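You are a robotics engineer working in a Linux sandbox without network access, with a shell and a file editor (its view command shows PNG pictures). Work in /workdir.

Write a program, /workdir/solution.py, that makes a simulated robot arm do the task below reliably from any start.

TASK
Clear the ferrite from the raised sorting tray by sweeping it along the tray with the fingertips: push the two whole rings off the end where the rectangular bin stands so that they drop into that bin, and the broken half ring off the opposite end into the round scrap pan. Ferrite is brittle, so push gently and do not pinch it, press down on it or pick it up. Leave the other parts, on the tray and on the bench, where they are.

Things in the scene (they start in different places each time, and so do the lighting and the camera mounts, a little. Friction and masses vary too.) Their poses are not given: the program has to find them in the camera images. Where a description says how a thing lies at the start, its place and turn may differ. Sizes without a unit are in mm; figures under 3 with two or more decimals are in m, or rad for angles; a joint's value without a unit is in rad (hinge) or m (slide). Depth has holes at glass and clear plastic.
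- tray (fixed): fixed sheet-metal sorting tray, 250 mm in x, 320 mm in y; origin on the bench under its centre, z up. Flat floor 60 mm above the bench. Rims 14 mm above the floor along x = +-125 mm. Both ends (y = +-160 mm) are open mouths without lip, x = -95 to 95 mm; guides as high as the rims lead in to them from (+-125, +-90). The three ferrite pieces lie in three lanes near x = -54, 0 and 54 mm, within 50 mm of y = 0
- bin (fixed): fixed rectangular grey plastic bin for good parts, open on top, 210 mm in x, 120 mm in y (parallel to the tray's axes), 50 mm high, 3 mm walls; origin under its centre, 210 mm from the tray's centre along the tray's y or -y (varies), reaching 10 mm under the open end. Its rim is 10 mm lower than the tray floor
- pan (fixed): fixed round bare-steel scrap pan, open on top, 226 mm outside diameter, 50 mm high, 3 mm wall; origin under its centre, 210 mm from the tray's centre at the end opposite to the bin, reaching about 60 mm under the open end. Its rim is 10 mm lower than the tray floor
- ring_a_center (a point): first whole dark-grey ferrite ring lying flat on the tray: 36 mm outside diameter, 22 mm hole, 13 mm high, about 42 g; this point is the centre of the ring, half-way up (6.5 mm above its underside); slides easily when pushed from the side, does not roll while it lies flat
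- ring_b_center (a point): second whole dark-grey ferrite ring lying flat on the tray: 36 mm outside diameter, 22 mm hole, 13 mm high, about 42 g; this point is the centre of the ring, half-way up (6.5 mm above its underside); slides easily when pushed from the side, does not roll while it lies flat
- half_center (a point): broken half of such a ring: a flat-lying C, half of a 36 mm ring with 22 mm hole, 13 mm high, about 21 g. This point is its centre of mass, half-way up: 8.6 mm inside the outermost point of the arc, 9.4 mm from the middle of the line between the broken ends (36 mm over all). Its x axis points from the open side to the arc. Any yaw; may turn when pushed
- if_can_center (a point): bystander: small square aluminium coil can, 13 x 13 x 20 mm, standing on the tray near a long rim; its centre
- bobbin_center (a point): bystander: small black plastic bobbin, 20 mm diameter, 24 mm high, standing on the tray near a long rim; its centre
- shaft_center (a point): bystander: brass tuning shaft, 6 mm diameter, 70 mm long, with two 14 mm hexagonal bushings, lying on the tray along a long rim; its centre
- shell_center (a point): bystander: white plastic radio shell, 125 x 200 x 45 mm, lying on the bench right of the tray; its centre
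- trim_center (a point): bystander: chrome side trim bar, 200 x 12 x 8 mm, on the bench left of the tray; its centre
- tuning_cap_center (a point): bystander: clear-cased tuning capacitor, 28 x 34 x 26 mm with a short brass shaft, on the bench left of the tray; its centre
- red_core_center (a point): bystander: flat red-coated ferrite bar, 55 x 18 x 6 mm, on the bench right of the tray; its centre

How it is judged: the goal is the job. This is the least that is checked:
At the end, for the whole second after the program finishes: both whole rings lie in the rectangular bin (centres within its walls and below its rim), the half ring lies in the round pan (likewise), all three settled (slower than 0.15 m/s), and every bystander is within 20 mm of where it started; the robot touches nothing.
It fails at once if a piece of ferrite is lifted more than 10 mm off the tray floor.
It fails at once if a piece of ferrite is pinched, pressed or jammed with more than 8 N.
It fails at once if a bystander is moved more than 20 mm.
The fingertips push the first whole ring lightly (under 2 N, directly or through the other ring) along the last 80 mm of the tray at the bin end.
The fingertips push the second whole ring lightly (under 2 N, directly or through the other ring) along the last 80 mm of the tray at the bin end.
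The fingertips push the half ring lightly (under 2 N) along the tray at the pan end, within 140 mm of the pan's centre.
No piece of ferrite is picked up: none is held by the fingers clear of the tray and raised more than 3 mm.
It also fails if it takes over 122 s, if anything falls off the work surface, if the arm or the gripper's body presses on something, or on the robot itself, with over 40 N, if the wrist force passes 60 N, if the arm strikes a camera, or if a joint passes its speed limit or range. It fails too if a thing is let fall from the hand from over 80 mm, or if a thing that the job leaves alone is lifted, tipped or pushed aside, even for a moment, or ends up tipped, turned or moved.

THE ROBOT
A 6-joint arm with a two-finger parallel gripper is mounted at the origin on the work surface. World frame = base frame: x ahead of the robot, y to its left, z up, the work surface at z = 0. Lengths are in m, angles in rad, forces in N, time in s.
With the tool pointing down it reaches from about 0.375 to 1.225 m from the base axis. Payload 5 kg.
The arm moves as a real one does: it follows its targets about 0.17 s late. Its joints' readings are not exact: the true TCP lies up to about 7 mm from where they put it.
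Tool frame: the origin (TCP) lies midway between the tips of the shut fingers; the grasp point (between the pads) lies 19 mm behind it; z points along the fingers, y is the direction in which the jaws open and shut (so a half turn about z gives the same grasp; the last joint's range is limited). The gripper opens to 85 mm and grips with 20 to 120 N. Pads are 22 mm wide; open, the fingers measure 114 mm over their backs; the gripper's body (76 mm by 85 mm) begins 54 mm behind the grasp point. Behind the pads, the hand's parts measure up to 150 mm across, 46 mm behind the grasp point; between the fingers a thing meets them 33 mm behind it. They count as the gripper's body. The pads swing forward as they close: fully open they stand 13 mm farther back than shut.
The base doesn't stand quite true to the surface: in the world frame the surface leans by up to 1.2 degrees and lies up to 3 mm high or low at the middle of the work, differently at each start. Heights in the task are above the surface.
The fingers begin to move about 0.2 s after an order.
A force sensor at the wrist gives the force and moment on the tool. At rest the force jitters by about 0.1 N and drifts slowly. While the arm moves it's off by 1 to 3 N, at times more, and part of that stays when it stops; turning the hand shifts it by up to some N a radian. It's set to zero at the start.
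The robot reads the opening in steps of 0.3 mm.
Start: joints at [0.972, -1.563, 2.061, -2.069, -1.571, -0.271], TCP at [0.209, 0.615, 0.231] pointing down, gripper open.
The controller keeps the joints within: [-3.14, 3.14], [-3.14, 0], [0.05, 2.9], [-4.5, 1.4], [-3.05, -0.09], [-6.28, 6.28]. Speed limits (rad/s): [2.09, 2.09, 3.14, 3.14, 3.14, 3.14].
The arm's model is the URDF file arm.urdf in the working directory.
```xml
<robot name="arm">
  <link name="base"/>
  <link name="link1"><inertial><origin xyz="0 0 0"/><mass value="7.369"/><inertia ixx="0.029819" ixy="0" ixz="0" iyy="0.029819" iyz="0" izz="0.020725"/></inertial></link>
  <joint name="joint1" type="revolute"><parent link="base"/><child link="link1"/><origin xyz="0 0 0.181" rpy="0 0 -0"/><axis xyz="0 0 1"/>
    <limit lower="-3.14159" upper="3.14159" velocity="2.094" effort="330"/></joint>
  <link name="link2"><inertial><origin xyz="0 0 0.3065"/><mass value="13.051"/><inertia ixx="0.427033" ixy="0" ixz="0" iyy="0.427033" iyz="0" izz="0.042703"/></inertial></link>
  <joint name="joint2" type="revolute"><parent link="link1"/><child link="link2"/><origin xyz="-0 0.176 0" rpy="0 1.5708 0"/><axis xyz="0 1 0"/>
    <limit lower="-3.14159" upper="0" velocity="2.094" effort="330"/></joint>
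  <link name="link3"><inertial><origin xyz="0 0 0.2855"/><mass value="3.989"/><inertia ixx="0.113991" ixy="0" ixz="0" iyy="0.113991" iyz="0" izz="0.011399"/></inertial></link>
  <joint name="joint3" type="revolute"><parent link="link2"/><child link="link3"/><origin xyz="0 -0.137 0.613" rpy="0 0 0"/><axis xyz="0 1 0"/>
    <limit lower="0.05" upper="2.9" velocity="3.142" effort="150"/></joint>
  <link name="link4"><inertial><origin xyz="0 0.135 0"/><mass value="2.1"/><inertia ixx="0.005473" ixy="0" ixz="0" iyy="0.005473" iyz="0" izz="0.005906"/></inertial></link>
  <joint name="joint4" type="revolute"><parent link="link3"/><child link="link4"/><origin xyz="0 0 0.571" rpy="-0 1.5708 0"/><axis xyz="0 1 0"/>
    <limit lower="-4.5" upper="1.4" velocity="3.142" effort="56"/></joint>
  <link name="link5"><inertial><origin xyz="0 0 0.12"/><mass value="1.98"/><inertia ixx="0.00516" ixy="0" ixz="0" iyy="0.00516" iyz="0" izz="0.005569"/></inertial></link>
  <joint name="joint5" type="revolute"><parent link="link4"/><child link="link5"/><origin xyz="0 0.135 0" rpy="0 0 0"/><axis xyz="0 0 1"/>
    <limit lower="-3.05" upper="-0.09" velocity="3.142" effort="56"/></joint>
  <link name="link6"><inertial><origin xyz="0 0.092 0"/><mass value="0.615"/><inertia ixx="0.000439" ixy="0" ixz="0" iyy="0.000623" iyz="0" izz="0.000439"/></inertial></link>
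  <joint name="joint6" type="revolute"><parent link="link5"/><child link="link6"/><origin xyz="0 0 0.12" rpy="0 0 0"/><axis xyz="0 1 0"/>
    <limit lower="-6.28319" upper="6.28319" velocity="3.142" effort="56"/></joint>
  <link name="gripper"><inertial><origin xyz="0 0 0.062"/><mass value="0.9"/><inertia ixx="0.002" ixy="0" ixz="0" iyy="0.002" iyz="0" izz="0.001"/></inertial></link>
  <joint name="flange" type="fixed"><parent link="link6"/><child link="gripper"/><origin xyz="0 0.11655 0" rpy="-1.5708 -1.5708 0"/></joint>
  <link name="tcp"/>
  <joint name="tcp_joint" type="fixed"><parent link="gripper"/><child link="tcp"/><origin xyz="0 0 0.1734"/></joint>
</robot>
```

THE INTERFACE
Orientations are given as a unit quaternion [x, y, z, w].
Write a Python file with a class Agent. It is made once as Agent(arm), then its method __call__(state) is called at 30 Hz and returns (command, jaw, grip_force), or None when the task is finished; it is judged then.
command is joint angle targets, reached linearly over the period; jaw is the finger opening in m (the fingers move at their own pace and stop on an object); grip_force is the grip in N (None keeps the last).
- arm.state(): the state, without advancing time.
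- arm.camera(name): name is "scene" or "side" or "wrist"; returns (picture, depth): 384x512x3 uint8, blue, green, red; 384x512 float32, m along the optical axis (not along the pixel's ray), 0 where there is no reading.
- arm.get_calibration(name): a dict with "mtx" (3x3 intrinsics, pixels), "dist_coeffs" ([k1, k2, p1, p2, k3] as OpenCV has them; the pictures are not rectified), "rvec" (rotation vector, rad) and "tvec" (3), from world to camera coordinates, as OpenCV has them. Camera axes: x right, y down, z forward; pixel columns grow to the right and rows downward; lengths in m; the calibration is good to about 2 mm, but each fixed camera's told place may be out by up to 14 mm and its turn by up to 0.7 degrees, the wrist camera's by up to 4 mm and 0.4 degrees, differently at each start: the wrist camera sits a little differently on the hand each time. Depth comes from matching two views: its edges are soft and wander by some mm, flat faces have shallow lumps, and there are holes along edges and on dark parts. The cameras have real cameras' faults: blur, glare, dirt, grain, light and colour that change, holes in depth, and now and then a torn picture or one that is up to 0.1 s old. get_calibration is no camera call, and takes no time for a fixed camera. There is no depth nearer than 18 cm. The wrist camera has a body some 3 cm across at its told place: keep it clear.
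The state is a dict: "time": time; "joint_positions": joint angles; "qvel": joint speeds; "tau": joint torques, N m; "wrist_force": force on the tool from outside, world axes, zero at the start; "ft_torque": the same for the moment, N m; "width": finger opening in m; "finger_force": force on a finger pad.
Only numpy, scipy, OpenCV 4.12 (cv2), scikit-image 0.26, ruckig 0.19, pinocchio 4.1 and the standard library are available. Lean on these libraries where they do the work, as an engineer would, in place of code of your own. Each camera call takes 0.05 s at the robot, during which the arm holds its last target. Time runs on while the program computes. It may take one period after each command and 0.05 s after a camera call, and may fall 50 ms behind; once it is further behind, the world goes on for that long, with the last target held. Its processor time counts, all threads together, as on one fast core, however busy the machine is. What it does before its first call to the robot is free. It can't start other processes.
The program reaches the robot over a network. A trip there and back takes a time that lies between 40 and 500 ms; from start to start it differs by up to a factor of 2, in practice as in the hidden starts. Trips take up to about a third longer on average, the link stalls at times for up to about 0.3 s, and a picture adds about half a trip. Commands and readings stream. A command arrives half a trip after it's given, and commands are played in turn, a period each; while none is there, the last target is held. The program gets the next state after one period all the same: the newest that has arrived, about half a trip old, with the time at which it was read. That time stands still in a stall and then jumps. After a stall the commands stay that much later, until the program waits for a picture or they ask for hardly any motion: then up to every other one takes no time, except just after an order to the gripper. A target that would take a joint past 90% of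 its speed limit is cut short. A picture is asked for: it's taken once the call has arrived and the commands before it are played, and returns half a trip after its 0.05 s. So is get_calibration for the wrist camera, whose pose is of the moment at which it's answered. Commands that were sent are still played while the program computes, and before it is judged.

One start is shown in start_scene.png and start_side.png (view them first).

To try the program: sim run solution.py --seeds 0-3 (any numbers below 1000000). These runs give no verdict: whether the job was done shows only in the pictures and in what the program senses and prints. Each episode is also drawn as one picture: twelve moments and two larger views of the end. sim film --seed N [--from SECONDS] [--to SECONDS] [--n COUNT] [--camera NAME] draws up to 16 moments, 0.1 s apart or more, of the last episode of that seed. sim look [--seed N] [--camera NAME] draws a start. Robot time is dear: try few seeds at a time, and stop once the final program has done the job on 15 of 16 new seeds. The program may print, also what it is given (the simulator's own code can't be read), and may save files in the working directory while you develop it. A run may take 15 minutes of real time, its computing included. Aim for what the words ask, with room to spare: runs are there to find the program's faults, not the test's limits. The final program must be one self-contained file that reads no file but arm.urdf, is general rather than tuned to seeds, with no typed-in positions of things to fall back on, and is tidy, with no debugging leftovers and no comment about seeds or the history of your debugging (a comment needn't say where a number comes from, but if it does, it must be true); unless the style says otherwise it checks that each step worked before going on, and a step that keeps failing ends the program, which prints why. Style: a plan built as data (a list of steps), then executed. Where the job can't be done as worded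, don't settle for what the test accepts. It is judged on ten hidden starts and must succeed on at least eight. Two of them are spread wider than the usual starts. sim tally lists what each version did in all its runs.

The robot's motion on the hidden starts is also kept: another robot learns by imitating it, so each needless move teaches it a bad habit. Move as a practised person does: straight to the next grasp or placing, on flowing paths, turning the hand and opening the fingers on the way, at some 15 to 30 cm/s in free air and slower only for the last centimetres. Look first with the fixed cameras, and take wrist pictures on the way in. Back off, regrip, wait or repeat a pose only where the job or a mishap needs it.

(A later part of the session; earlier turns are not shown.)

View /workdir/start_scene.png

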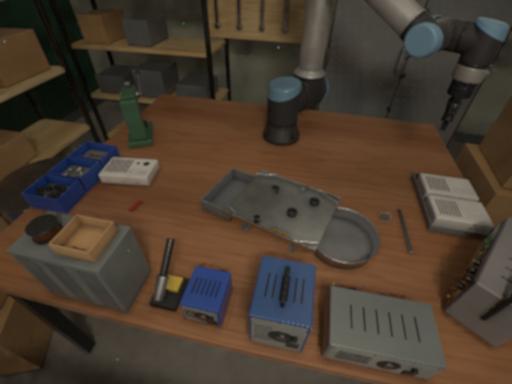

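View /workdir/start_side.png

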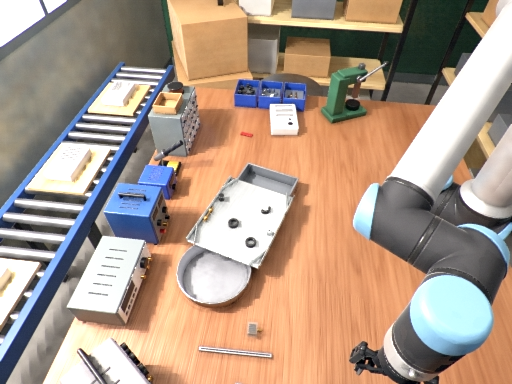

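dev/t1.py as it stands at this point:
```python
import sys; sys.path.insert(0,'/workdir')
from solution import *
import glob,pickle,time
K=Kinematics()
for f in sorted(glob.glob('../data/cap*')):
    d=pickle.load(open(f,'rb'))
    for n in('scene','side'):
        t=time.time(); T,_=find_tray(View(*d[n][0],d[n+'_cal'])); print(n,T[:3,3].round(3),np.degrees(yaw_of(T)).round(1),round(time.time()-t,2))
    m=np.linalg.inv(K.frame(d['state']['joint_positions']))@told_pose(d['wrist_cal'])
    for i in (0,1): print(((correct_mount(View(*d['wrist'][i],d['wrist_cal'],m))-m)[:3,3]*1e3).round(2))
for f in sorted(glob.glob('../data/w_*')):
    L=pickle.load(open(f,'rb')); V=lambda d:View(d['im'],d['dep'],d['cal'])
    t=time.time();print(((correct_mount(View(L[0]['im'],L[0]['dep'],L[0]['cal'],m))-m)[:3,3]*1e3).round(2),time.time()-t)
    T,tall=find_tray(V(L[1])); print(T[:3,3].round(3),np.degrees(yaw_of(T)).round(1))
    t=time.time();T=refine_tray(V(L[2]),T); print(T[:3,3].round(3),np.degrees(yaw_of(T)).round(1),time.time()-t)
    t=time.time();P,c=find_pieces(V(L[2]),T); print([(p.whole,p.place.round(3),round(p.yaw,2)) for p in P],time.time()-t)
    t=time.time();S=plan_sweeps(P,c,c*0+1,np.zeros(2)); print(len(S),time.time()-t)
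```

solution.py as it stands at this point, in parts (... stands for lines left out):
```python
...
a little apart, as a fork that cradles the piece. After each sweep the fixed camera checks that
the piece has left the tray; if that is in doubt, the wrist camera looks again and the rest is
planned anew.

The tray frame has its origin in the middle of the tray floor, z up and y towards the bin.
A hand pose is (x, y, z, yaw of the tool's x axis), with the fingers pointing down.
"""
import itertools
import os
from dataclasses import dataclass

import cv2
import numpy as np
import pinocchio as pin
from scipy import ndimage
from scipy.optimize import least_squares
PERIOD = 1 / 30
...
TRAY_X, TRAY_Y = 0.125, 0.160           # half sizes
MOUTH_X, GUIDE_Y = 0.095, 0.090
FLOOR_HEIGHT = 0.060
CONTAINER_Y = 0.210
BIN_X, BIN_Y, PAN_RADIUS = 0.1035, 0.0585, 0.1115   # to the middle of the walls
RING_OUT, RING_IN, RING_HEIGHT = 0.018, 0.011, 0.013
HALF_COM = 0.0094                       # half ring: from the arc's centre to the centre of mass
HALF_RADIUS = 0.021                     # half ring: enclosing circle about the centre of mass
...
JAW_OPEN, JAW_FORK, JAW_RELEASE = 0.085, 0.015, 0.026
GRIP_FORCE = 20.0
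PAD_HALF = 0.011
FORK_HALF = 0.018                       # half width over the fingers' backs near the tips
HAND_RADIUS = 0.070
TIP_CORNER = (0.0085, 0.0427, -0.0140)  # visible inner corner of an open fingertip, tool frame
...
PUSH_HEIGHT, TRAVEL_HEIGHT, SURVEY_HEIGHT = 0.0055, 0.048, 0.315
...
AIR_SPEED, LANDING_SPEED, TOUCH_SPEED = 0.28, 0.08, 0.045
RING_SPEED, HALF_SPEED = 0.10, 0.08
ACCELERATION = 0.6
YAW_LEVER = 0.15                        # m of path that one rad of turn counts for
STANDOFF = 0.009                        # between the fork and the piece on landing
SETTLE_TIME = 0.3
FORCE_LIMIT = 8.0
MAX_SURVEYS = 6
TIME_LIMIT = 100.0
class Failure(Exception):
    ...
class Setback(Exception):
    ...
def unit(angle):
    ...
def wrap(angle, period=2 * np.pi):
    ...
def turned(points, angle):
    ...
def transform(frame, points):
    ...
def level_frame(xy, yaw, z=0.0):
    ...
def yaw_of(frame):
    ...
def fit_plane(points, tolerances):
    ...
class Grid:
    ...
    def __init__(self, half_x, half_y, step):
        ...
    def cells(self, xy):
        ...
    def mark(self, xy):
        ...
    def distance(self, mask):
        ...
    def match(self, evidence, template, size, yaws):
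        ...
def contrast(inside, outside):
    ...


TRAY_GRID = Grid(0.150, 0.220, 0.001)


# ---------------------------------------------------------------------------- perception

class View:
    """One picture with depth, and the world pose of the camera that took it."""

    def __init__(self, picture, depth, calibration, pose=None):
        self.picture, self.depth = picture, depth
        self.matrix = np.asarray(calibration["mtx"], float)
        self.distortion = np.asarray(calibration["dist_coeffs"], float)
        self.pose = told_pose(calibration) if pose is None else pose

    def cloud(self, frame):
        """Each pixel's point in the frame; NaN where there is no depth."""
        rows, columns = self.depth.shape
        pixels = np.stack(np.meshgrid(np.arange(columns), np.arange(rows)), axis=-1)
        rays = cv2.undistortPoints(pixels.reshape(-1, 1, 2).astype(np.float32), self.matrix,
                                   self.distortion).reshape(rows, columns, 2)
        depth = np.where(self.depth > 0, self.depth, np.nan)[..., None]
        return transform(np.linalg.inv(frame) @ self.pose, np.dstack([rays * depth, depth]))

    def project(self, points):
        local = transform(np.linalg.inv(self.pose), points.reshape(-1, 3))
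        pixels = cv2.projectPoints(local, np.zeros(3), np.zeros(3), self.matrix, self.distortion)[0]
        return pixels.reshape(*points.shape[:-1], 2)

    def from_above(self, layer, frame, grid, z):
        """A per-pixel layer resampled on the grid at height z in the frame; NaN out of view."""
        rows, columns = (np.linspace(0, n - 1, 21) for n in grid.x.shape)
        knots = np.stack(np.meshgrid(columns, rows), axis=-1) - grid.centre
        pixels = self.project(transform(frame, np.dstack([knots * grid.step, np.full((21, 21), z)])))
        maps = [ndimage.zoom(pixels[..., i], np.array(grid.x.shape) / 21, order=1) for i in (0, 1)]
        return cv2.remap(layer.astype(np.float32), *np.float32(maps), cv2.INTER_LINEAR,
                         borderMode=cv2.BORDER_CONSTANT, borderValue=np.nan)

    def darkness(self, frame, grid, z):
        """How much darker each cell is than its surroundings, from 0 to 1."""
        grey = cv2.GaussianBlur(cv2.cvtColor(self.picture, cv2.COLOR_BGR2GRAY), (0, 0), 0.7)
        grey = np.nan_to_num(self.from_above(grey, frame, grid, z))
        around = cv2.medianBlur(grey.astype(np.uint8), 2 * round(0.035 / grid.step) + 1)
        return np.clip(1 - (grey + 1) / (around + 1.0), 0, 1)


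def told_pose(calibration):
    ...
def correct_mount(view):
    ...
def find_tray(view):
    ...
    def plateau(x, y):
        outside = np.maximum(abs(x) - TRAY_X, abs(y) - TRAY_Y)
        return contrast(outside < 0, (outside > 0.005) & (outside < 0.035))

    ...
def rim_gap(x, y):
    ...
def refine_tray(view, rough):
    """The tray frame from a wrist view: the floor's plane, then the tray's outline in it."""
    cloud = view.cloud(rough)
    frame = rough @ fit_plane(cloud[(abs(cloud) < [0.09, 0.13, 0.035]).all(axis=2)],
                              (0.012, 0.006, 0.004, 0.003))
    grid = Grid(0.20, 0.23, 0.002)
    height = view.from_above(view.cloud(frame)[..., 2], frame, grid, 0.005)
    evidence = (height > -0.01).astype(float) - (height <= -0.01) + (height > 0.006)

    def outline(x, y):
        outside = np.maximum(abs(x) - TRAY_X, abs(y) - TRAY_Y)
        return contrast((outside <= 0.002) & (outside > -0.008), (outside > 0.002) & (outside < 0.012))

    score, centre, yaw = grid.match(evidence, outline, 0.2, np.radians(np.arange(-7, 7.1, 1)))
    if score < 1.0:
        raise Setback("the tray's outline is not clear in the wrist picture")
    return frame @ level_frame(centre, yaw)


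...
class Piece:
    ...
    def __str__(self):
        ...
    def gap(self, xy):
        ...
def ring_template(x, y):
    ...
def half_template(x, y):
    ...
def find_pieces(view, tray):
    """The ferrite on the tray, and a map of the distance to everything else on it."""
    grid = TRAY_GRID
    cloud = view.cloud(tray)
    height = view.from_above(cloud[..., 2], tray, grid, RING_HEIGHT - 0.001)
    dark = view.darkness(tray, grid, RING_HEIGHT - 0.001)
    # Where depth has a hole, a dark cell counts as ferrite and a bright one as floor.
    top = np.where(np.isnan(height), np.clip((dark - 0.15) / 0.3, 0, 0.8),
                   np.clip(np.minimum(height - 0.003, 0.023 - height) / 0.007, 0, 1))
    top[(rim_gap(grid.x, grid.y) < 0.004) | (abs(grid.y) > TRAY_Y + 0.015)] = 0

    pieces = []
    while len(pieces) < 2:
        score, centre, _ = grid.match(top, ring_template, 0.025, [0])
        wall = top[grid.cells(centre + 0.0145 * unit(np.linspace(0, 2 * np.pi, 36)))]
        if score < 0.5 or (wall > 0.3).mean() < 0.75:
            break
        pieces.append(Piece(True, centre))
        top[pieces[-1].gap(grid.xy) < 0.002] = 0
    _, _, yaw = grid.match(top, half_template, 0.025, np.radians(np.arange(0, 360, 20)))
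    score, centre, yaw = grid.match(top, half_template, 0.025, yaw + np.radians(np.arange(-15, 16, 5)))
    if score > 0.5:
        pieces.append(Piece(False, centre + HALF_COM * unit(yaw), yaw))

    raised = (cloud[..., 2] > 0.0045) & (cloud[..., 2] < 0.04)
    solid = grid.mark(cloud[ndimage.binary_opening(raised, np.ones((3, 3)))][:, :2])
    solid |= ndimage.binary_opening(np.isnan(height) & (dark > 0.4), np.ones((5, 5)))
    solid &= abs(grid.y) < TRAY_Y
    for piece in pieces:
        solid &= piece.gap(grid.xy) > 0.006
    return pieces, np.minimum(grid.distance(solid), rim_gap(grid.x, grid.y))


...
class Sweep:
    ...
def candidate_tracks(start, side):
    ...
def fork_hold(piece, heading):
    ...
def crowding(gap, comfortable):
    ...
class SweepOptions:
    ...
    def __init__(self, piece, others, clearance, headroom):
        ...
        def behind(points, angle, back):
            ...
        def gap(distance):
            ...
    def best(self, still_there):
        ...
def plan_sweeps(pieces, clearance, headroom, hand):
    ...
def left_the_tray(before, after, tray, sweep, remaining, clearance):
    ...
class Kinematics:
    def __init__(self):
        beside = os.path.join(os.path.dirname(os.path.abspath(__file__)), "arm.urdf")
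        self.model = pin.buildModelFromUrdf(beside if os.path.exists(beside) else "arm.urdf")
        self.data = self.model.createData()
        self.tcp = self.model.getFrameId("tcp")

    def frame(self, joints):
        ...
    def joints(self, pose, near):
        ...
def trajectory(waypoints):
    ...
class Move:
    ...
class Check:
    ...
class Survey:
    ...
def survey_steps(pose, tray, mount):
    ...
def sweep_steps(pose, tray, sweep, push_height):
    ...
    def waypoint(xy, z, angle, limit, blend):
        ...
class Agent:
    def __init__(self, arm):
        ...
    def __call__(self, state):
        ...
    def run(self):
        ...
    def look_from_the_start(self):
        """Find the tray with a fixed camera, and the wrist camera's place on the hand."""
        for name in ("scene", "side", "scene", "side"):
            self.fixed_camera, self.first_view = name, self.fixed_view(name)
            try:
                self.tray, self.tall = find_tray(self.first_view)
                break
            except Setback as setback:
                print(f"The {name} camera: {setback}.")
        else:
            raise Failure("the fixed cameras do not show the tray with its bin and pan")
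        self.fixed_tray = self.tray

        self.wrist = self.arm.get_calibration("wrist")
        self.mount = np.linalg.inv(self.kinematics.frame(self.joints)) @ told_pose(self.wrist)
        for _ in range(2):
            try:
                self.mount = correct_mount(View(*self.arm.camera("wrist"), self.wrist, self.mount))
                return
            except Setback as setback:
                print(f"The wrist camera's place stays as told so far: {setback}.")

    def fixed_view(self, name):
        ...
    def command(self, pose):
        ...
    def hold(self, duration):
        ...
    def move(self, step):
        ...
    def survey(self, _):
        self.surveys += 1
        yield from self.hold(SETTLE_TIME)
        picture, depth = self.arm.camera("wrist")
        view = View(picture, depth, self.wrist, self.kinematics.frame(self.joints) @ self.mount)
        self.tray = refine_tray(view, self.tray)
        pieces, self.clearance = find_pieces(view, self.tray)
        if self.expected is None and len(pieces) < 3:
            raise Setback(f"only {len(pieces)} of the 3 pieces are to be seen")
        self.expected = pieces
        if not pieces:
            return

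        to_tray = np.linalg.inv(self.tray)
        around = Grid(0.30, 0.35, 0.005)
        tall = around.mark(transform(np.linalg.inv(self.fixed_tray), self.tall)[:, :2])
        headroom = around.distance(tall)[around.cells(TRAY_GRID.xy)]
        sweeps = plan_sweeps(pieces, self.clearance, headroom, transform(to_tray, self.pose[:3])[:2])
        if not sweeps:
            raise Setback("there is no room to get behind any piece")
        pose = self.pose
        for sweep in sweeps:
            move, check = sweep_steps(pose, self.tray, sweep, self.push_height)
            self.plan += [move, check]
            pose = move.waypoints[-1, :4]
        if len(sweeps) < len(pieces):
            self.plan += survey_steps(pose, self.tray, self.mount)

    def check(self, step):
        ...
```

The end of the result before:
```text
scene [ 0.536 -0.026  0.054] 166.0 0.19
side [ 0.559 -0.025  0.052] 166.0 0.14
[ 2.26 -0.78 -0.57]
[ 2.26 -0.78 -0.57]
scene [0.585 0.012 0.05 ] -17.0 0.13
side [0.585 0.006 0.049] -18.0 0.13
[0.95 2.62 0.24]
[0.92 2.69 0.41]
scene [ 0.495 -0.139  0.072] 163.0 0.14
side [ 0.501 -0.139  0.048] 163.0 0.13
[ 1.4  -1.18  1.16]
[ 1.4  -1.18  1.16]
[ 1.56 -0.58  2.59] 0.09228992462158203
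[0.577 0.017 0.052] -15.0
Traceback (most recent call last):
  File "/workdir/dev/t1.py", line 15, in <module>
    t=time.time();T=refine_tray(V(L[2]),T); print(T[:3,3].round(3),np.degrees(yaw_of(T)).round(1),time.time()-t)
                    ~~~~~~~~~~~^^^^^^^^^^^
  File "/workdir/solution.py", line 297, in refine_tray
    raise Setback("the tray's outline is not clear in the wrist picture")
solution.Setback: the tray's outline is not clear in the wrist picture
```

```bash
cd /workdir/dev; cat > t2.py <<'E'
import sys; sys.path.insert(0,'/workdir')
from solution import *
import glob,pickle,time
om=Grid.match; ev=[]
def m(s,e,t,sz,y):
    r=om(s,e,t,sz,y); print('   ',t.__name__,round(float(r[0]),2),r[1],round(np.degrees(r[2])))
    if t.__name__=='outline': ev.append(e)
    return r
Grid.match=m
for f in sorted(glob.glob('../data/w_*')):
    L=pickle.load(open(f,'rb')); V=lambda d:View(d['im'],d['dep'],d['cal'])
    T,tall=find_tray(V(L[1]))
    try: refine_tray(V(L[2]),T)
    except Setback: pass
cv2.imwrite('../pics/v.png',cv2.resize(np.hstack(ev)*80+80,None,fx=2,fy=2))
E
python3 t2.py
```

View /workdir/pics/v.png

```text
    plateau 0.82 [-0.072  0.024] 162
    plateau 0.91 [-0.072  0.018] 165
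    outline 0.85 [ 0.006 -0.004] 1
    plateau 0.8 [-0.06  -0.036] 174
    plateau 0.89 [-0.06  -0.042] 176
    outline 0.79 [-0.002  0.006] 0
    plateau 0.8 [-0.072  0.   ] 6
    plateau 0.9 [-0.06   0.006] 5
    outline 0.8 [0.012 0.   ] 0
    plateau 0.8 [-0.144 -0.012] 174
    plateau 0.86 [-0.144 -0.012] 175
    outline 0.89 [0.004 0.008] 0
[ WARN:0@2.290] global loadsave.cpp:1063 imwrite_ Unsupported depth image for selected encoder is fallbacked to CV_8U.
```

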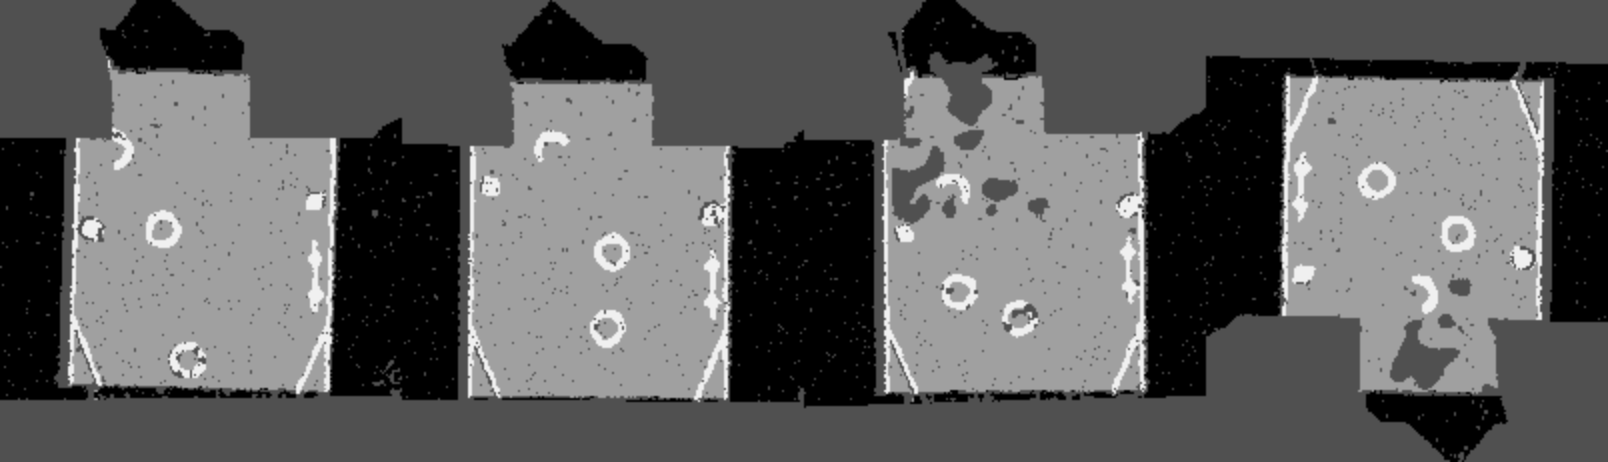

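```bash
cd /workdir; python3 - <<'E'
s=open('solution.py').read()
s=s.replace("""        outside = np.maximum(abs(x) - TRAY_X, abs(y) - TRAY_Y)
        return contrast((outside <= 0.002) & (outside > -0.008), (outside > 0.002) & (outside < 0.012))""","""        outside = np.maximum(abs(x) - TRAY_X - 0.004, abs(y) - TRAY_Y)
        return contrast((outside <= 0) & (outside > -0.01), (outside > 0) & (outside < 0.01))""").replace("if score < 1.0:","if score < 0.65:")
open('solution.py','w').write(s)
E
cat > dev/log_tail.py <<'E'

import pickle,time as _t
class Spy:
    def __init__(s,arm,ag): s.a=arm; s.ag=ag
    def state(s): return s.a.state()
    def get_calibration(s,n):
        c=s.a.get_calibration(n); s.ag.L['cal'][n]=c; return c
    def camera(s,n):
        r=s.a.camera(n); s.ag.L['pics'].append(dict(name=n,im=r[0],dep=r[1],q=s.ag.joints,st=s.a.state())); return r
_A=Agent
class Agent(_A):
    def __init__(s,arm):
        s.L=dict(cal={},pics=[],tr=[],surveys=[],checks=[],probe=[]); super().__init__(Spy(arm,s))
    def __call__(s,st):
        r=super().__call__(st)
        if r is None:
            if FINAL:
                if not hasattr(s,'fin'):
                    s.fin=1; s.L['t_end']=st['time']; print('end at',st['time']); s.commands=s.final(); return s(st)
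            s.L['mount']=s.mount; s.L['fixed_tray']=s.fixed_tray
            n=f'/workdir/data/r_{_t.time():.3f}.pkl'; pickle.dump(s.L,open(n,'wb')); print(n)
        else: s.L['tr'].append((st,s.pose,s.jaw))
        return r
    def final(s): yield from ()
    def check(s,step):
        s.L['checks'].append(dict(i=len(s.L['pics']),whole=step.sweep.piece.whole,place=step.sweep.piece.place,yaw=step.sweep.piece.yaw,track=step.sweep.track,fork=step.sweep.fork,clear=s.clearance))
        yield from super().check(step)
    def survey(s,step):
        p0=s.pose
        yield from super().survey(step)
        s.L['surveys'].append(dict(i=len(s.L['pics'])-1,tray=s.tray))
        print('t',round(s.state['time'],1),'pieces',[(p.whole,(p.place*1e3).round(),round(np.degrees(p.yaw))) for p in s.expected])
        for c in s.plan:
            if isinstance(c,Check): w=c.sweep; print('  sweep',w.piece,'head',np.degrees(w.fork[[0,-1],2]).round(),'exit',w.track[-1].round(3), '' if w.piece.whole else 'rel %d'%np.degrees(wrap(w.piece.yaw-w.fork[0,2])))
        if PROBE and s.surveys==1:
            G=TRAY_GRID; D=np.min([s.clearance]+[p.gap(G.xy) for p in s.expected],axis=0)
            for y in(-.11,.11):
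                c=np.linalg.norm(G.xy-[0,y],axis=2)+(D<.035); xy=G.xy[np.unravel_index(c.argmin(),c.shape)]
                W=lambda z:np.r_[transform(s.tray,np.r_[xy,z]),p0[3]]
                s.jaw=JAW_FORK
                yield from s.move(Move(np.array([[*s.pose,0,0],[*W(.05),.28,0]]),{},9))
                yield from s.hold(.35); s.arm.camera('wrist')
                yield from s.move(Move(np.array([[*s.pose,0,0],[*W(.007),.08,0]]),{},9))
                yield from s.hold(.7); f0=s.state['wrist_force'][2]; z=.007; rec=[]
                def note(): rec.append((transform(np.linalg.inv(s.tray),s.kinematics.frame(s.state['joint_positions'])[:3,3])[2],s.state['wrist_force'][2]-f0))
                while s.state['wrist_force'][2]-f0<1.5 and z>-.008:
                    z-=.002/30; note(); yield s.command(W(z))
                for _ in range(15): note(); yield s.command(W(z))
                rec=np.array(rec); k=np.argmax(rec[:,1]>1); print('probe',xy.round(3),'contact mm',round(rec[k,0]*1e3,2),'cmd',round(z*1e3,2),'last',rec[-1].round(4))
                s.L['probe'].append((xy,rec,len(s.L['pics'])-1))
                yield from s.move(Move(np.array([[*s.pose,0,0],[*W(.05),.2,0]]),{},9))
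            s.plan[0].waypoints[0,:4]=s.pose
            m0=np.linalg.inv(s.kinematics.frame(s.L['pics'][0]['q']))@told_pose(s.wrist); print('mount shift',((s.mount-m0)[:3,3]*1e3).round(2))
E
cat > dev/mk.sh <<'E'
cd /workdir; (cat solution.py | sed 's#os.path.dirname(os.path.abspath(__file__))#"/workdir"#'; echo "PROBE=$1; FINAL=0"; cat dev/log_tail.py) > dev/logged.py
E
cd dev; OMP_NUM_THREADS=1 python3 t1.py | tail -20
```

```text
[ 1.56 -0.58  2.59] 0.07766413688659668
[0.577 0.017 0.052] -15.0
[0.58  0.014 0.067] -13.0 0.19495344161987305
[(True, array([-0.042,  0.004]), 0.0), (True, array([-0.013,  0.131]), 0.0), (False, array([-0.083, -0.072]), np.float64(0.0))] 0.3710672855377197
3 0.0771017074584961
[-3.    0.59  2.06] 0.09682273864746094
[ 0.59  -0.043  0.062] -4.0
[ 0.586 -0.035  0.065] -3.0 0.18715167045593262
[(True, array([0.013, 0.015]), 0.0), (True, array([0.01 , 0.089]), 0.0), (False, array([-0.052, -0.092]), np.float64(4.19))] 0.36772656440734863
3 0.0747983455657959
[ 0.36  1.96 -0.28] 0.08221292495727539
[0.59  0.005 0.064] 5.0
[0.598 0.006 0.062] 4.0 0.18405508995056152
[(True, array([-0.055,  0.061]), 0.0), (True, array([0.004, 0.088]), 0.0), (False, array([-0.056, -0.045]), np.float64(5.32))] 0.3669860363006592
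3 0.08168244361877441
[1.23 0.63 2.47] 0.07300400733947754
[ 0.506 -0.012  0.053] 175.0
[ 0.5   -0.017  0.068] 176.0 0.18021821975708008
[(True, array([-0.036, -0.056]), 0.0), (True, array([ 0.044, -0.006]), 0.0), (False, array([0.016, 0.052]), np.float64(5.93))] 0.3658621311187744
3 0.09586071968078613
```

```bash
cd /workdir; python3 - <<'E'
s=open('solution.py').read()
a=s.index("    def cloud(self, frame):"); b=s.index("    def project(self")
s=s[:a]+'''    @functools.cached_property
    def points(self):
        """Each pixel's point in the camera's frame; NaN where there is no depth."""
        rays = cv2.initInverseRectificationMap(self.matrix, self.distortion, None, np.eye(3),
                                               self.depth.shape[::-1], cv2.CV_32FC2)[0]
        depth = np.where(self.depth > 0, self.depth, np.nan)[..., None]
        return np.dstack([rays * depth, depth])

    def cloud(self, frame):
        return cv2.transform(self.points, (np.linalg.inv(frame) @ self.pose)[:3])

'''+s[b:]
a=s.index("        rows, columns = (np.linspace(0, n - 1, 21)"); b=s.index("    def darkness")
s=s[:a]+'''        x, y = grid.xy[0, 0]
        cell_to_frame = np.array([[grid.step, 0, x], [0, grid.step, y], [0, 0, z], [0, 0, 1]])
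        cell_to_ray = (np.linalg.inv(self.pose) @ frame @ cell_to_frame)[:3]
        maps = cv2.initUndistortRectifyMap(self.matrix, self.distortion, np.linalg.inv(cell_to_ray),
                                           np.eye(3), grid.x.shape[::-1], cv2.CV_32FC1)
        return cv2.remap(layer.astype(np.float32), *maps, cv2.INTER_LINEAR,
                         borderMode=cv2.BORDER_CONSTANT, borderValue=np.nan)

'''+s[b:]
s=s.replace("import itertools","import functools\nimport itertools")
open('solution.py','w').write(s)
E
cd dev; OMP_NUM_THREADS=1 OPENCV_FOR_THREADS_NUM=1 python3 -m cProfile -s tottime t1.py | sed -n 12,55p
```

```text
[ 1.4  -1.18  1.16]
[ 1.56 -0.58  2.59] 0.09951043128967285
[0.577 0.017 0.052] -15.0
[0.58  0.014 0.067] -13.0 0.1869642734527588
[(True, array([-0.042,  0.004]), 0.0), (True, array([-0.013,  0.131]), 0.0), (False, array([-0.083, -0.072]), np.float64(0.0))] 0.3835115432739258
3 0.08324646949768066
[-3.    0.59  2.06] 0.09365391731262207
[ 0.59  -0.043  0.062] -4.0
[ 0.586 -0.035  0.065] -3.0 0.16320371627807617
[(True, array([0.013, 0.015]), 0.0), (True, array([0.01 , 0.089]), 0.0), (False, array([-0.052, -0.092]), np.float64(4.19))] 0.37813854217529297
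3 0.0837697982788086
[ 0.36  1.96 -0.28] 0.08940768241882324
[0.59  0.005 0.064] 5.0
[0.598 0.006 0.062] 4.0 0.1733694076538086
[(True, array([-0.055,  0.061]), 0.0), (True, array([0.004, 0.088]), 0.0), (False, array([-0.056, -0.045]), np.float64(5.32))] 0.363842248916626
3 0.0857245922088623
[1.23 0.63 2.47] 0.09010577201843262
[ 0.506 -0.012  0.053] 175.0
[ 0.5   -0.017  0.068] 176.0 0.17111945152282715
[(True, array([-0.036, -0.056]), 0.0), (True, array([ 0.044, -0.006]), 0.0), (False, array([0.016, 0.052]), np.float64(5.93))] 0.40146446228027344
3 0.1000213623046875
         749403 function calls (731388 primitive calls) in 6.166 seconds

   Ordered by: internal time

   ncalls  tottime  percall  cumtime  percall filename:lineno(function)
      578    1.956    0.003    1.956    0.003 {filter2D}
       18    0.889    0.049    0.889    0.049 {initInverseRectificationMap}
     1930    0.423    0.000    0.423    0.000 {method 'reduce' of 'numpy.ufunc' objects}
       52    0.361    0.007    0.363    0.007 _function_base_impl.py:994(gradient)
      360    0.158    0.000    0.543    0.002 _linalg.py:2623(norm)
    93/89    0.156    0.002    0.163    0.002 {built-in method _imp.create_dynamic}
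       10    0.149    0.015    1.527    0.153 solution.py:241(find_tray)
       14    0.147    0.010    0.147    0.010 {cvtColor}
       44    0.125    0.003    0.280    0.006 solution.py:314(gap)
      512    0.071    0.000    0.071    0.000 {built-in method marshal.loads}
      648    0.068    0.000    0.097    0.000 solution.py:76(turned)
     7321    0.059    0.000    0.069    0.000 shape_base.py:380(stack)
       54    0.054    0.001    0.055    0.001 _shape_base_impl.py:676(dstack)
       10    0.048    0.005    1.086    0.109 solution.py:211(correct_mount)
       12    0.047    0.004    0.126    0.011 solution.py:378(candidate_tracks)
       16    0.038    0.002    0.038    0.002 {built-in method scipy.ndimage._nd_image.binary_erosion}
       56    0.038    0.001    0.040    0.001 _linalg.py:2442(lstsq)
       18    0.036    0.002    0.979    0.054 solution.py:170(points)
```

```bash
cd /workdir; python3 - <<'E'
s=open('solution.py').read()
s=s.replace('''        rays = cv2.initInverseRectificationMap(self.matrix, self.distortion, None, np.eye(3),
                                               self.depth.shape[::-1], cv2.CV_32FC2)[0]
''','''        rays = pixel_rays(tuple(self.matrix.ravel()), tuple(self.distortion), self.depth.shape)
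''')
s=s.replace('''class View:
''','''@functools.cache
def pixel_rays(matrix, distortion, shape):
    return cv2.initInverseRectificationMap(np.reshape(matrix, (3, 3)), np.array(distortion), None,
                                           np.eye(3), shape[::-1], cv2.CV_32FC2)[0]


class View:
''').replace('np.asarray(calibration["dist_coeffs"], float)','np.ravel(calibration["dist_coeffs"]).astype(float)')
a=s.index("    _, _, yaw = grid.match(top, half_template"); b=s.index("    if score > 0.5:\n        pieces")
s=s[:a]+'''    _, rough, yaw = Grid(*grid.xy[-1, -1], 2 * grid.step).match(
        top[::2, ::2], half_template, 0.025, np.radians(np.arange(0, 360, 20)))
    window = Grid(0.03, 0.03, grid.step)
    score, centre, yaw = window.match(top[grid.cells(window.xy + rough)], half_template, 0.025,
                                      yaw + np.radians(np.arange(-18, 19, 3)))
'''+s[b:]
s=s.replace("Piece(False, centre + HALF_COM","Piece(False, rough + centre + HALF_COM").replace("np.arange(-7, 7.1, 1)","np.arange(-4, 5)")
s=s.replace("Grid(0.20, 0.23, 0.002)","Grid(0.17, 0.21, 0.002)")
open('solution.py','w').write(s)
E
cd dev; OMP_NUM_THREADS=1 OPENCV_FOR_THREADS_NUM=1 python3 t1.py | tail -10; sh mk.sh 1; cd ..; sim run dev/logged.py --seeds 0-2
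```

```text
[ 0.36  1.96 -0.28] 0.07316017150878906
[0.59  0.005 0.064] 5.0
[0.598 0.006 0.062] 4.0 0.0832209587097168
[(True, array([-0.055,  0.061]), 0.0), (True, array([0.004, 0.088]), 0.0), (False, array([-0.056, -0.045]), np.float64(5.29))] 0.14049410820007324
3 0.08590173721313477
[1.23 0.63 2.47] 0.09310793876647949
[ 0.506 -0.012  0.053] 175.0
[ 0.5   -0.017  0.068] 176.0 0.08442449569702148
[(True, array([-0.036, -0.056]), 0.0), (True, array([ 0.044, -0.006]), 0.0), (False, array([0.016, 0.052]), np.float64(5.99))] 0.1949021816253662
3 0.14730429649353027
seed 0: stopped at 17.05 s: the force at the wrist passed 60 N (17.05 s, 0.49 s of it while the program computed)
  peaks (forces smoothed over 0.04 s; joint_speed as a share of its limit): {'wrist_N': 60.47, 'joint_speed': 0.33}
  printed:
    t 6.1 pieces [(True, array([ 12., -64.]), 0), (True, array([-44.,  -8.]), 0), (False, array([-9., 85.]), 320)]
      sweep a ring head [100.  72.] exit [-0.044  0.16 ] 
      sweep the half ring head [-110.  -87.] exit [-0.04 -0.16] rel 70
      sweep a ring head [90. 90.] exit [0.012 0.16 ] 
seed 1: ran (47.31 s, 0.28 s of it while the program computed)
  peaks (forces smoothed over 0.04 s; joint_speed as a share of its limit): {'wrist_N': 58.18, 'joint_speed': 0.27}
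  printed:
    t 5.7 pieces [(True, array([-33., -50.]), 0), (True, array([ 38., -21.]), 0), (False, array([-23., 123.]), 229)]
      sweep a ring head [90. 90.] exit [0.038 0.16 ] 
      sweep the half ring head [-70. -82.] exit [ 0.04 -0.16] rel -60
      sweep a ring head [90. 90.] exit [-0.033  0.16 ] 
    probe [ 0.   -0.11] contact mm -1.58 cmd -3.07 last [-1.80000e-03  3.89088e+01]
    probe [0.019 0.091] contact mm -1.97 cmd -3.47 last [-2.20000e-03  3.16003e+01]
    mount shift [0.95 2.62 0.24]
    Done: no ferrite is left on the tray.
    /workdir/data/r_1799217151.936.pkl
seed 2: ran (40.03 s, 0.28 s of it while the program computed)
  peaks (forces smoothed over 0.04 s; joint_speed as a share of its limit): {'wrist_N': 54.49, 'joint_speed': 0.29}
  printed:
    t 5.3 pieces [(True, array([-36.,  92.]), 0), (True, array([-51.,   9.]), 0), (False, array([16., 47.]), 120)]
      sweep a ring head [90. 90.] exit [-0.036  0.16 ] 
      sweep the half ring head [-90. -90.] exit [ 0.016 -0.16 ] rel -150
      sweep a ring head [86. 86.] exit [-0.04  0.16] 
    probe [ 0.   -0.11] contact mm 0.69 cmd -0.6 last [4.00000e-04 3.75247e+01]
    probe [0.012 0.115] contact mm 1.4 cmd 0.2 last [1.10000e-03 3.72317e+01]
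    mount shift [ 2.26 -0.78 -0.57]
    Done: no ferrite is left on the tray.
    /workdir/data/r_1799217130.973.pkl
seed 0 drawn, picture: /workdir/pics/film_10_0.png
seed 1 drawn, picture: /workdir/pics/film_10_1.png
seed 2 drawn, picture: /workdir/pics/film_10_2.png
3 run
```

View /workdir/pics/film_10_1.png

```bash
cd /workdir/dev; cat > t3.py <<'E'
import sys; sys.path.insert(0,'/workdir')
from solution import *
import glob,pickle,time
K=Kinematics()
for f in sorted(glob.glob('../data/r_*')):
    L=pickle.load(open(f,'rb'))
    if not L['probe']: continue
    T=L['surveys'][0]['tray']; print(f)
    for xy,rec,i in L['probe']:
        p=L['pics'][i]; v=View(p['im'],p['dep'],L['cal']['wrist'],K.frame(p['q'])@L['mount'])
        c=v.cloud(T); k=(abs(c)<[.1,.15,.012]).all(2); F=fit_plane(c[k],(.006,.003,.002))
        z=F[2,3]-(F[:2,2]@xy)
        print(' contact',(rec[np.argmax(rec[:,1]>1),0]*1e3).round(2),'hover says',round(z*1e3,2),'tilt',F[:2,2].round(4),'t pic',p['st']['time'], 'n',len(rec),k.sum())
    tr=L['tr']; t=np.array([x[0]['time'] for x in tr]); F=np.array([x[0]['wrist_force'] for x in tr]); print('first contact t',t[np.argmax(F[:,2]>20)])
    k=t>L['pics'][L['probe'][-1][2]]['st']['time']+9; print('force range in sweeps',F[k].min(0),F[k].max(0))
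E
python3 t3.py
```

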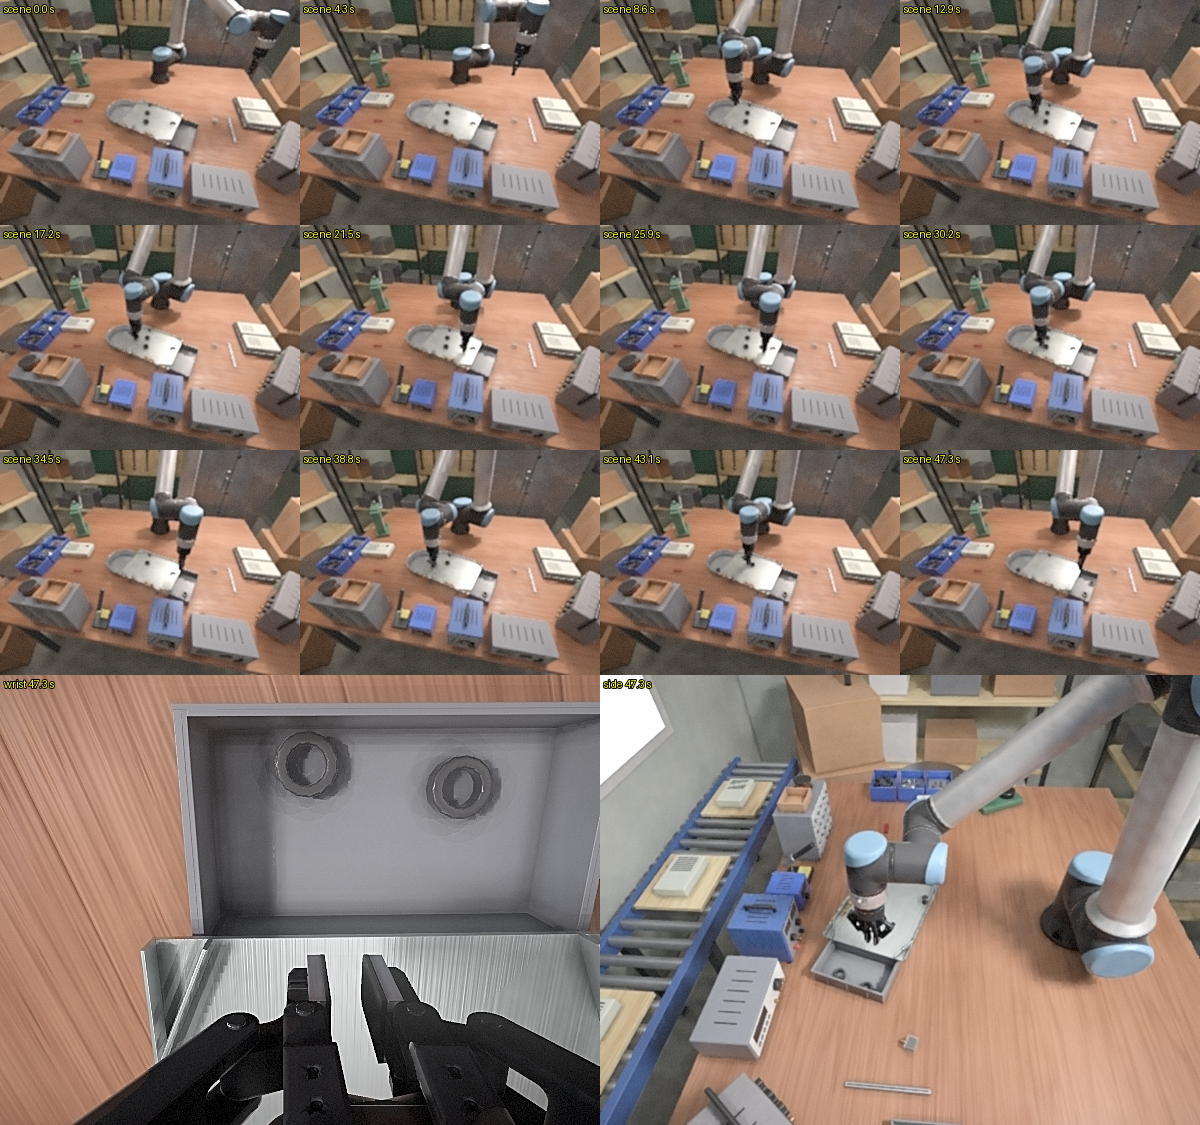

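```text
../data/r_1799217130.973.pkl
 contact 0.69 hover says -0.03 tilt [-0.0021  0.0011] t pic 8.8 n 129 38708
 contact 1.4 hover says 0.88 tilt [-0.0002 -0.0004] t pic 17.8417 n 117 61219
first contact t 14.375
force range in sweeps [-0.79415883 -1.65289236 -1.03235242] [1.53080104 1.57192023 1.22361254]
../data/r_1799217151.936.pkl
 contact -1.58 hover says -1.09 tilt [-0.0003  0.0012] t pic 9.4667 n 166 68968
 contact -1.97 hover says -1.31 tilt [0.0015 0.    ] t pic 19.8 n 172 48941
first contact t 16.2583
force range in sweeps [-1.40178033 -1.63363475 -1.97117498] [1.28372596 1.95202864 1.88760221]
```

```bash
cd /workdir; sim film --seed 1 --from 45.0 --to 46.5 --n 16 --camera wrist; sim film --seed 1 --from 34.8 --to 39.5 --n 16 --camera wrist; cd dev; cat > t4.py <<'E'
import sys; sys.path.insert(0,'/workdir')
from solution import *
import glob,pickle,time
K=Kinematics()
for f in sorted(glob.glob('../data/r_*')):
    L=pickle.load(open(f,'rb')); T=L['surveys'][0]['tray']; print(f)
    for p in L['pics'][2:]:
        if p['name']!='wrist': continue
        v=View(p['im'],p['dep'],L['cal']['wrist'],K.frame(p['q'])@L['mount'])
        print([(q.whole,(q.place*1e3).round(),round(np.degrees(q.yaw))) for q in find_pieces(v,T)[0]])
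    tr=L['tr']; Ti=np.linalg.inv(T)
    A=np.array([transform(Ti,K.frame(x[0]['joint_positions'])[:3,3]) for x in tr]); C=np.array([transform(Ti,x[1][:3]) for x in tr])
    k=np.arange(len(A))>len(A)-480; print('min z actual in sweeps',A[k,2].min())
print((A[-150::3]*1e3).round(1))
E
python3 t4.py
```

```text
picture: /workdir/pics/part_0_1.png
picture: /workdir/pics/part_1_1.png
../data/r_1799217130.973.pkl
[(True, array([-36.,  92.]), 0), (True, array([-51.,   9.]), 0), (False, array([16., 47.]), 120)]
[(False, array([-100.,  -63.]), 120)]
[(True, array([-33.,  94.]), 0), (False, array([19., 48.]), 120)]
min z actual in sweeps 0.0010586551959148385
../data/r_1799217151.936.pkl
[(True, array([-33., -50.]), 0), (True, array([ 38., -21.]), 0), (False, array([-23., 123.]), 229)]
[(True, array([-34., -50.]), 0), (True, array([ 36., -23.]), 0), (False, array([  64., -161.]), 266)]
[(False, array([-22., 128.]), 206)]
min z actual in sweeps -0.002289148419342482
[[  33.2 -126.2    5.5]
 [  34.2 -133.5    5.5]
 [  35.3 -141.4    5.5]
 [  36.5 -150.     5.5]
 [  37.5 -156.6    5.5]
 [  41.5 -185.    47.9]
 [  41.5 -185.    48. ]
 [  41.5 -185.    48. ]
 [  41.5 -185.    48. ]
 [  41.5 -185.    48. ]
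 [  41.5 -185.    48. ]
 [  41.5 -185.    48. ]
 [  41.4 -184.9   48. ]
 [  40.9 -184.3   48.1]
 [  37.2 -179.3   48.5]
 [  30.2 -170.    49.2]
 [  24.9 -162.9   49.8]
 [  13.1 -147.    51.2]
 [  -2.9 -125.6   52.9]
 [ -12.5 -112.8   53.4]
 [ -22.7  -99.5   51.1]
 [ -27.7  -93.1   46.8]
 [ -30.3  -89.6   41.7]
 [ -32.   -87.5   34.3]
 [ -32.6  -86.7   25.9]
 [ -32.8  -86.5   17.4]
 [ -32.9  -86.    12.7]
 [ -33.1  -82.5    7.4]
 [ -33.   -78.     6.1]
 [ -33.   -73.2    5.8]
 [ -32.9  -65.1    5.6]
 [ -32.9  -54.9    5.5]
 [ -32.9  -45.1    5.5]
 [ -32.9  -32.7    5.5]
 [ -32.9  -23.6    5.5]
 [ -32.9  -13.6    5.5]
 [ -32.9   -4.4    5.5]
 [ -32.9    3.9    5.5]
 [ -32.9   16.4    5.5]
 [ -32.9   25.6    5.5]
 [ -32.9   34.7    5.5]
 [ -32.9   43.1    5.5]
 [ -32.9   57.2    5.5]
 [ -32.9   61.4    5.5]
 [ -32.9   76.4    5.5]
 [ -32.9   86.4    5.5]
 [ -32.9   96.4    5.5]
 [ -32.9  104.7    5.5]
 [ -32.9  117.2    5.5]
 [ -32.9  124.7    5.5]]
```

View /workdir/pics/part_0_1.png

View /workdir/pics/part_1_1.png

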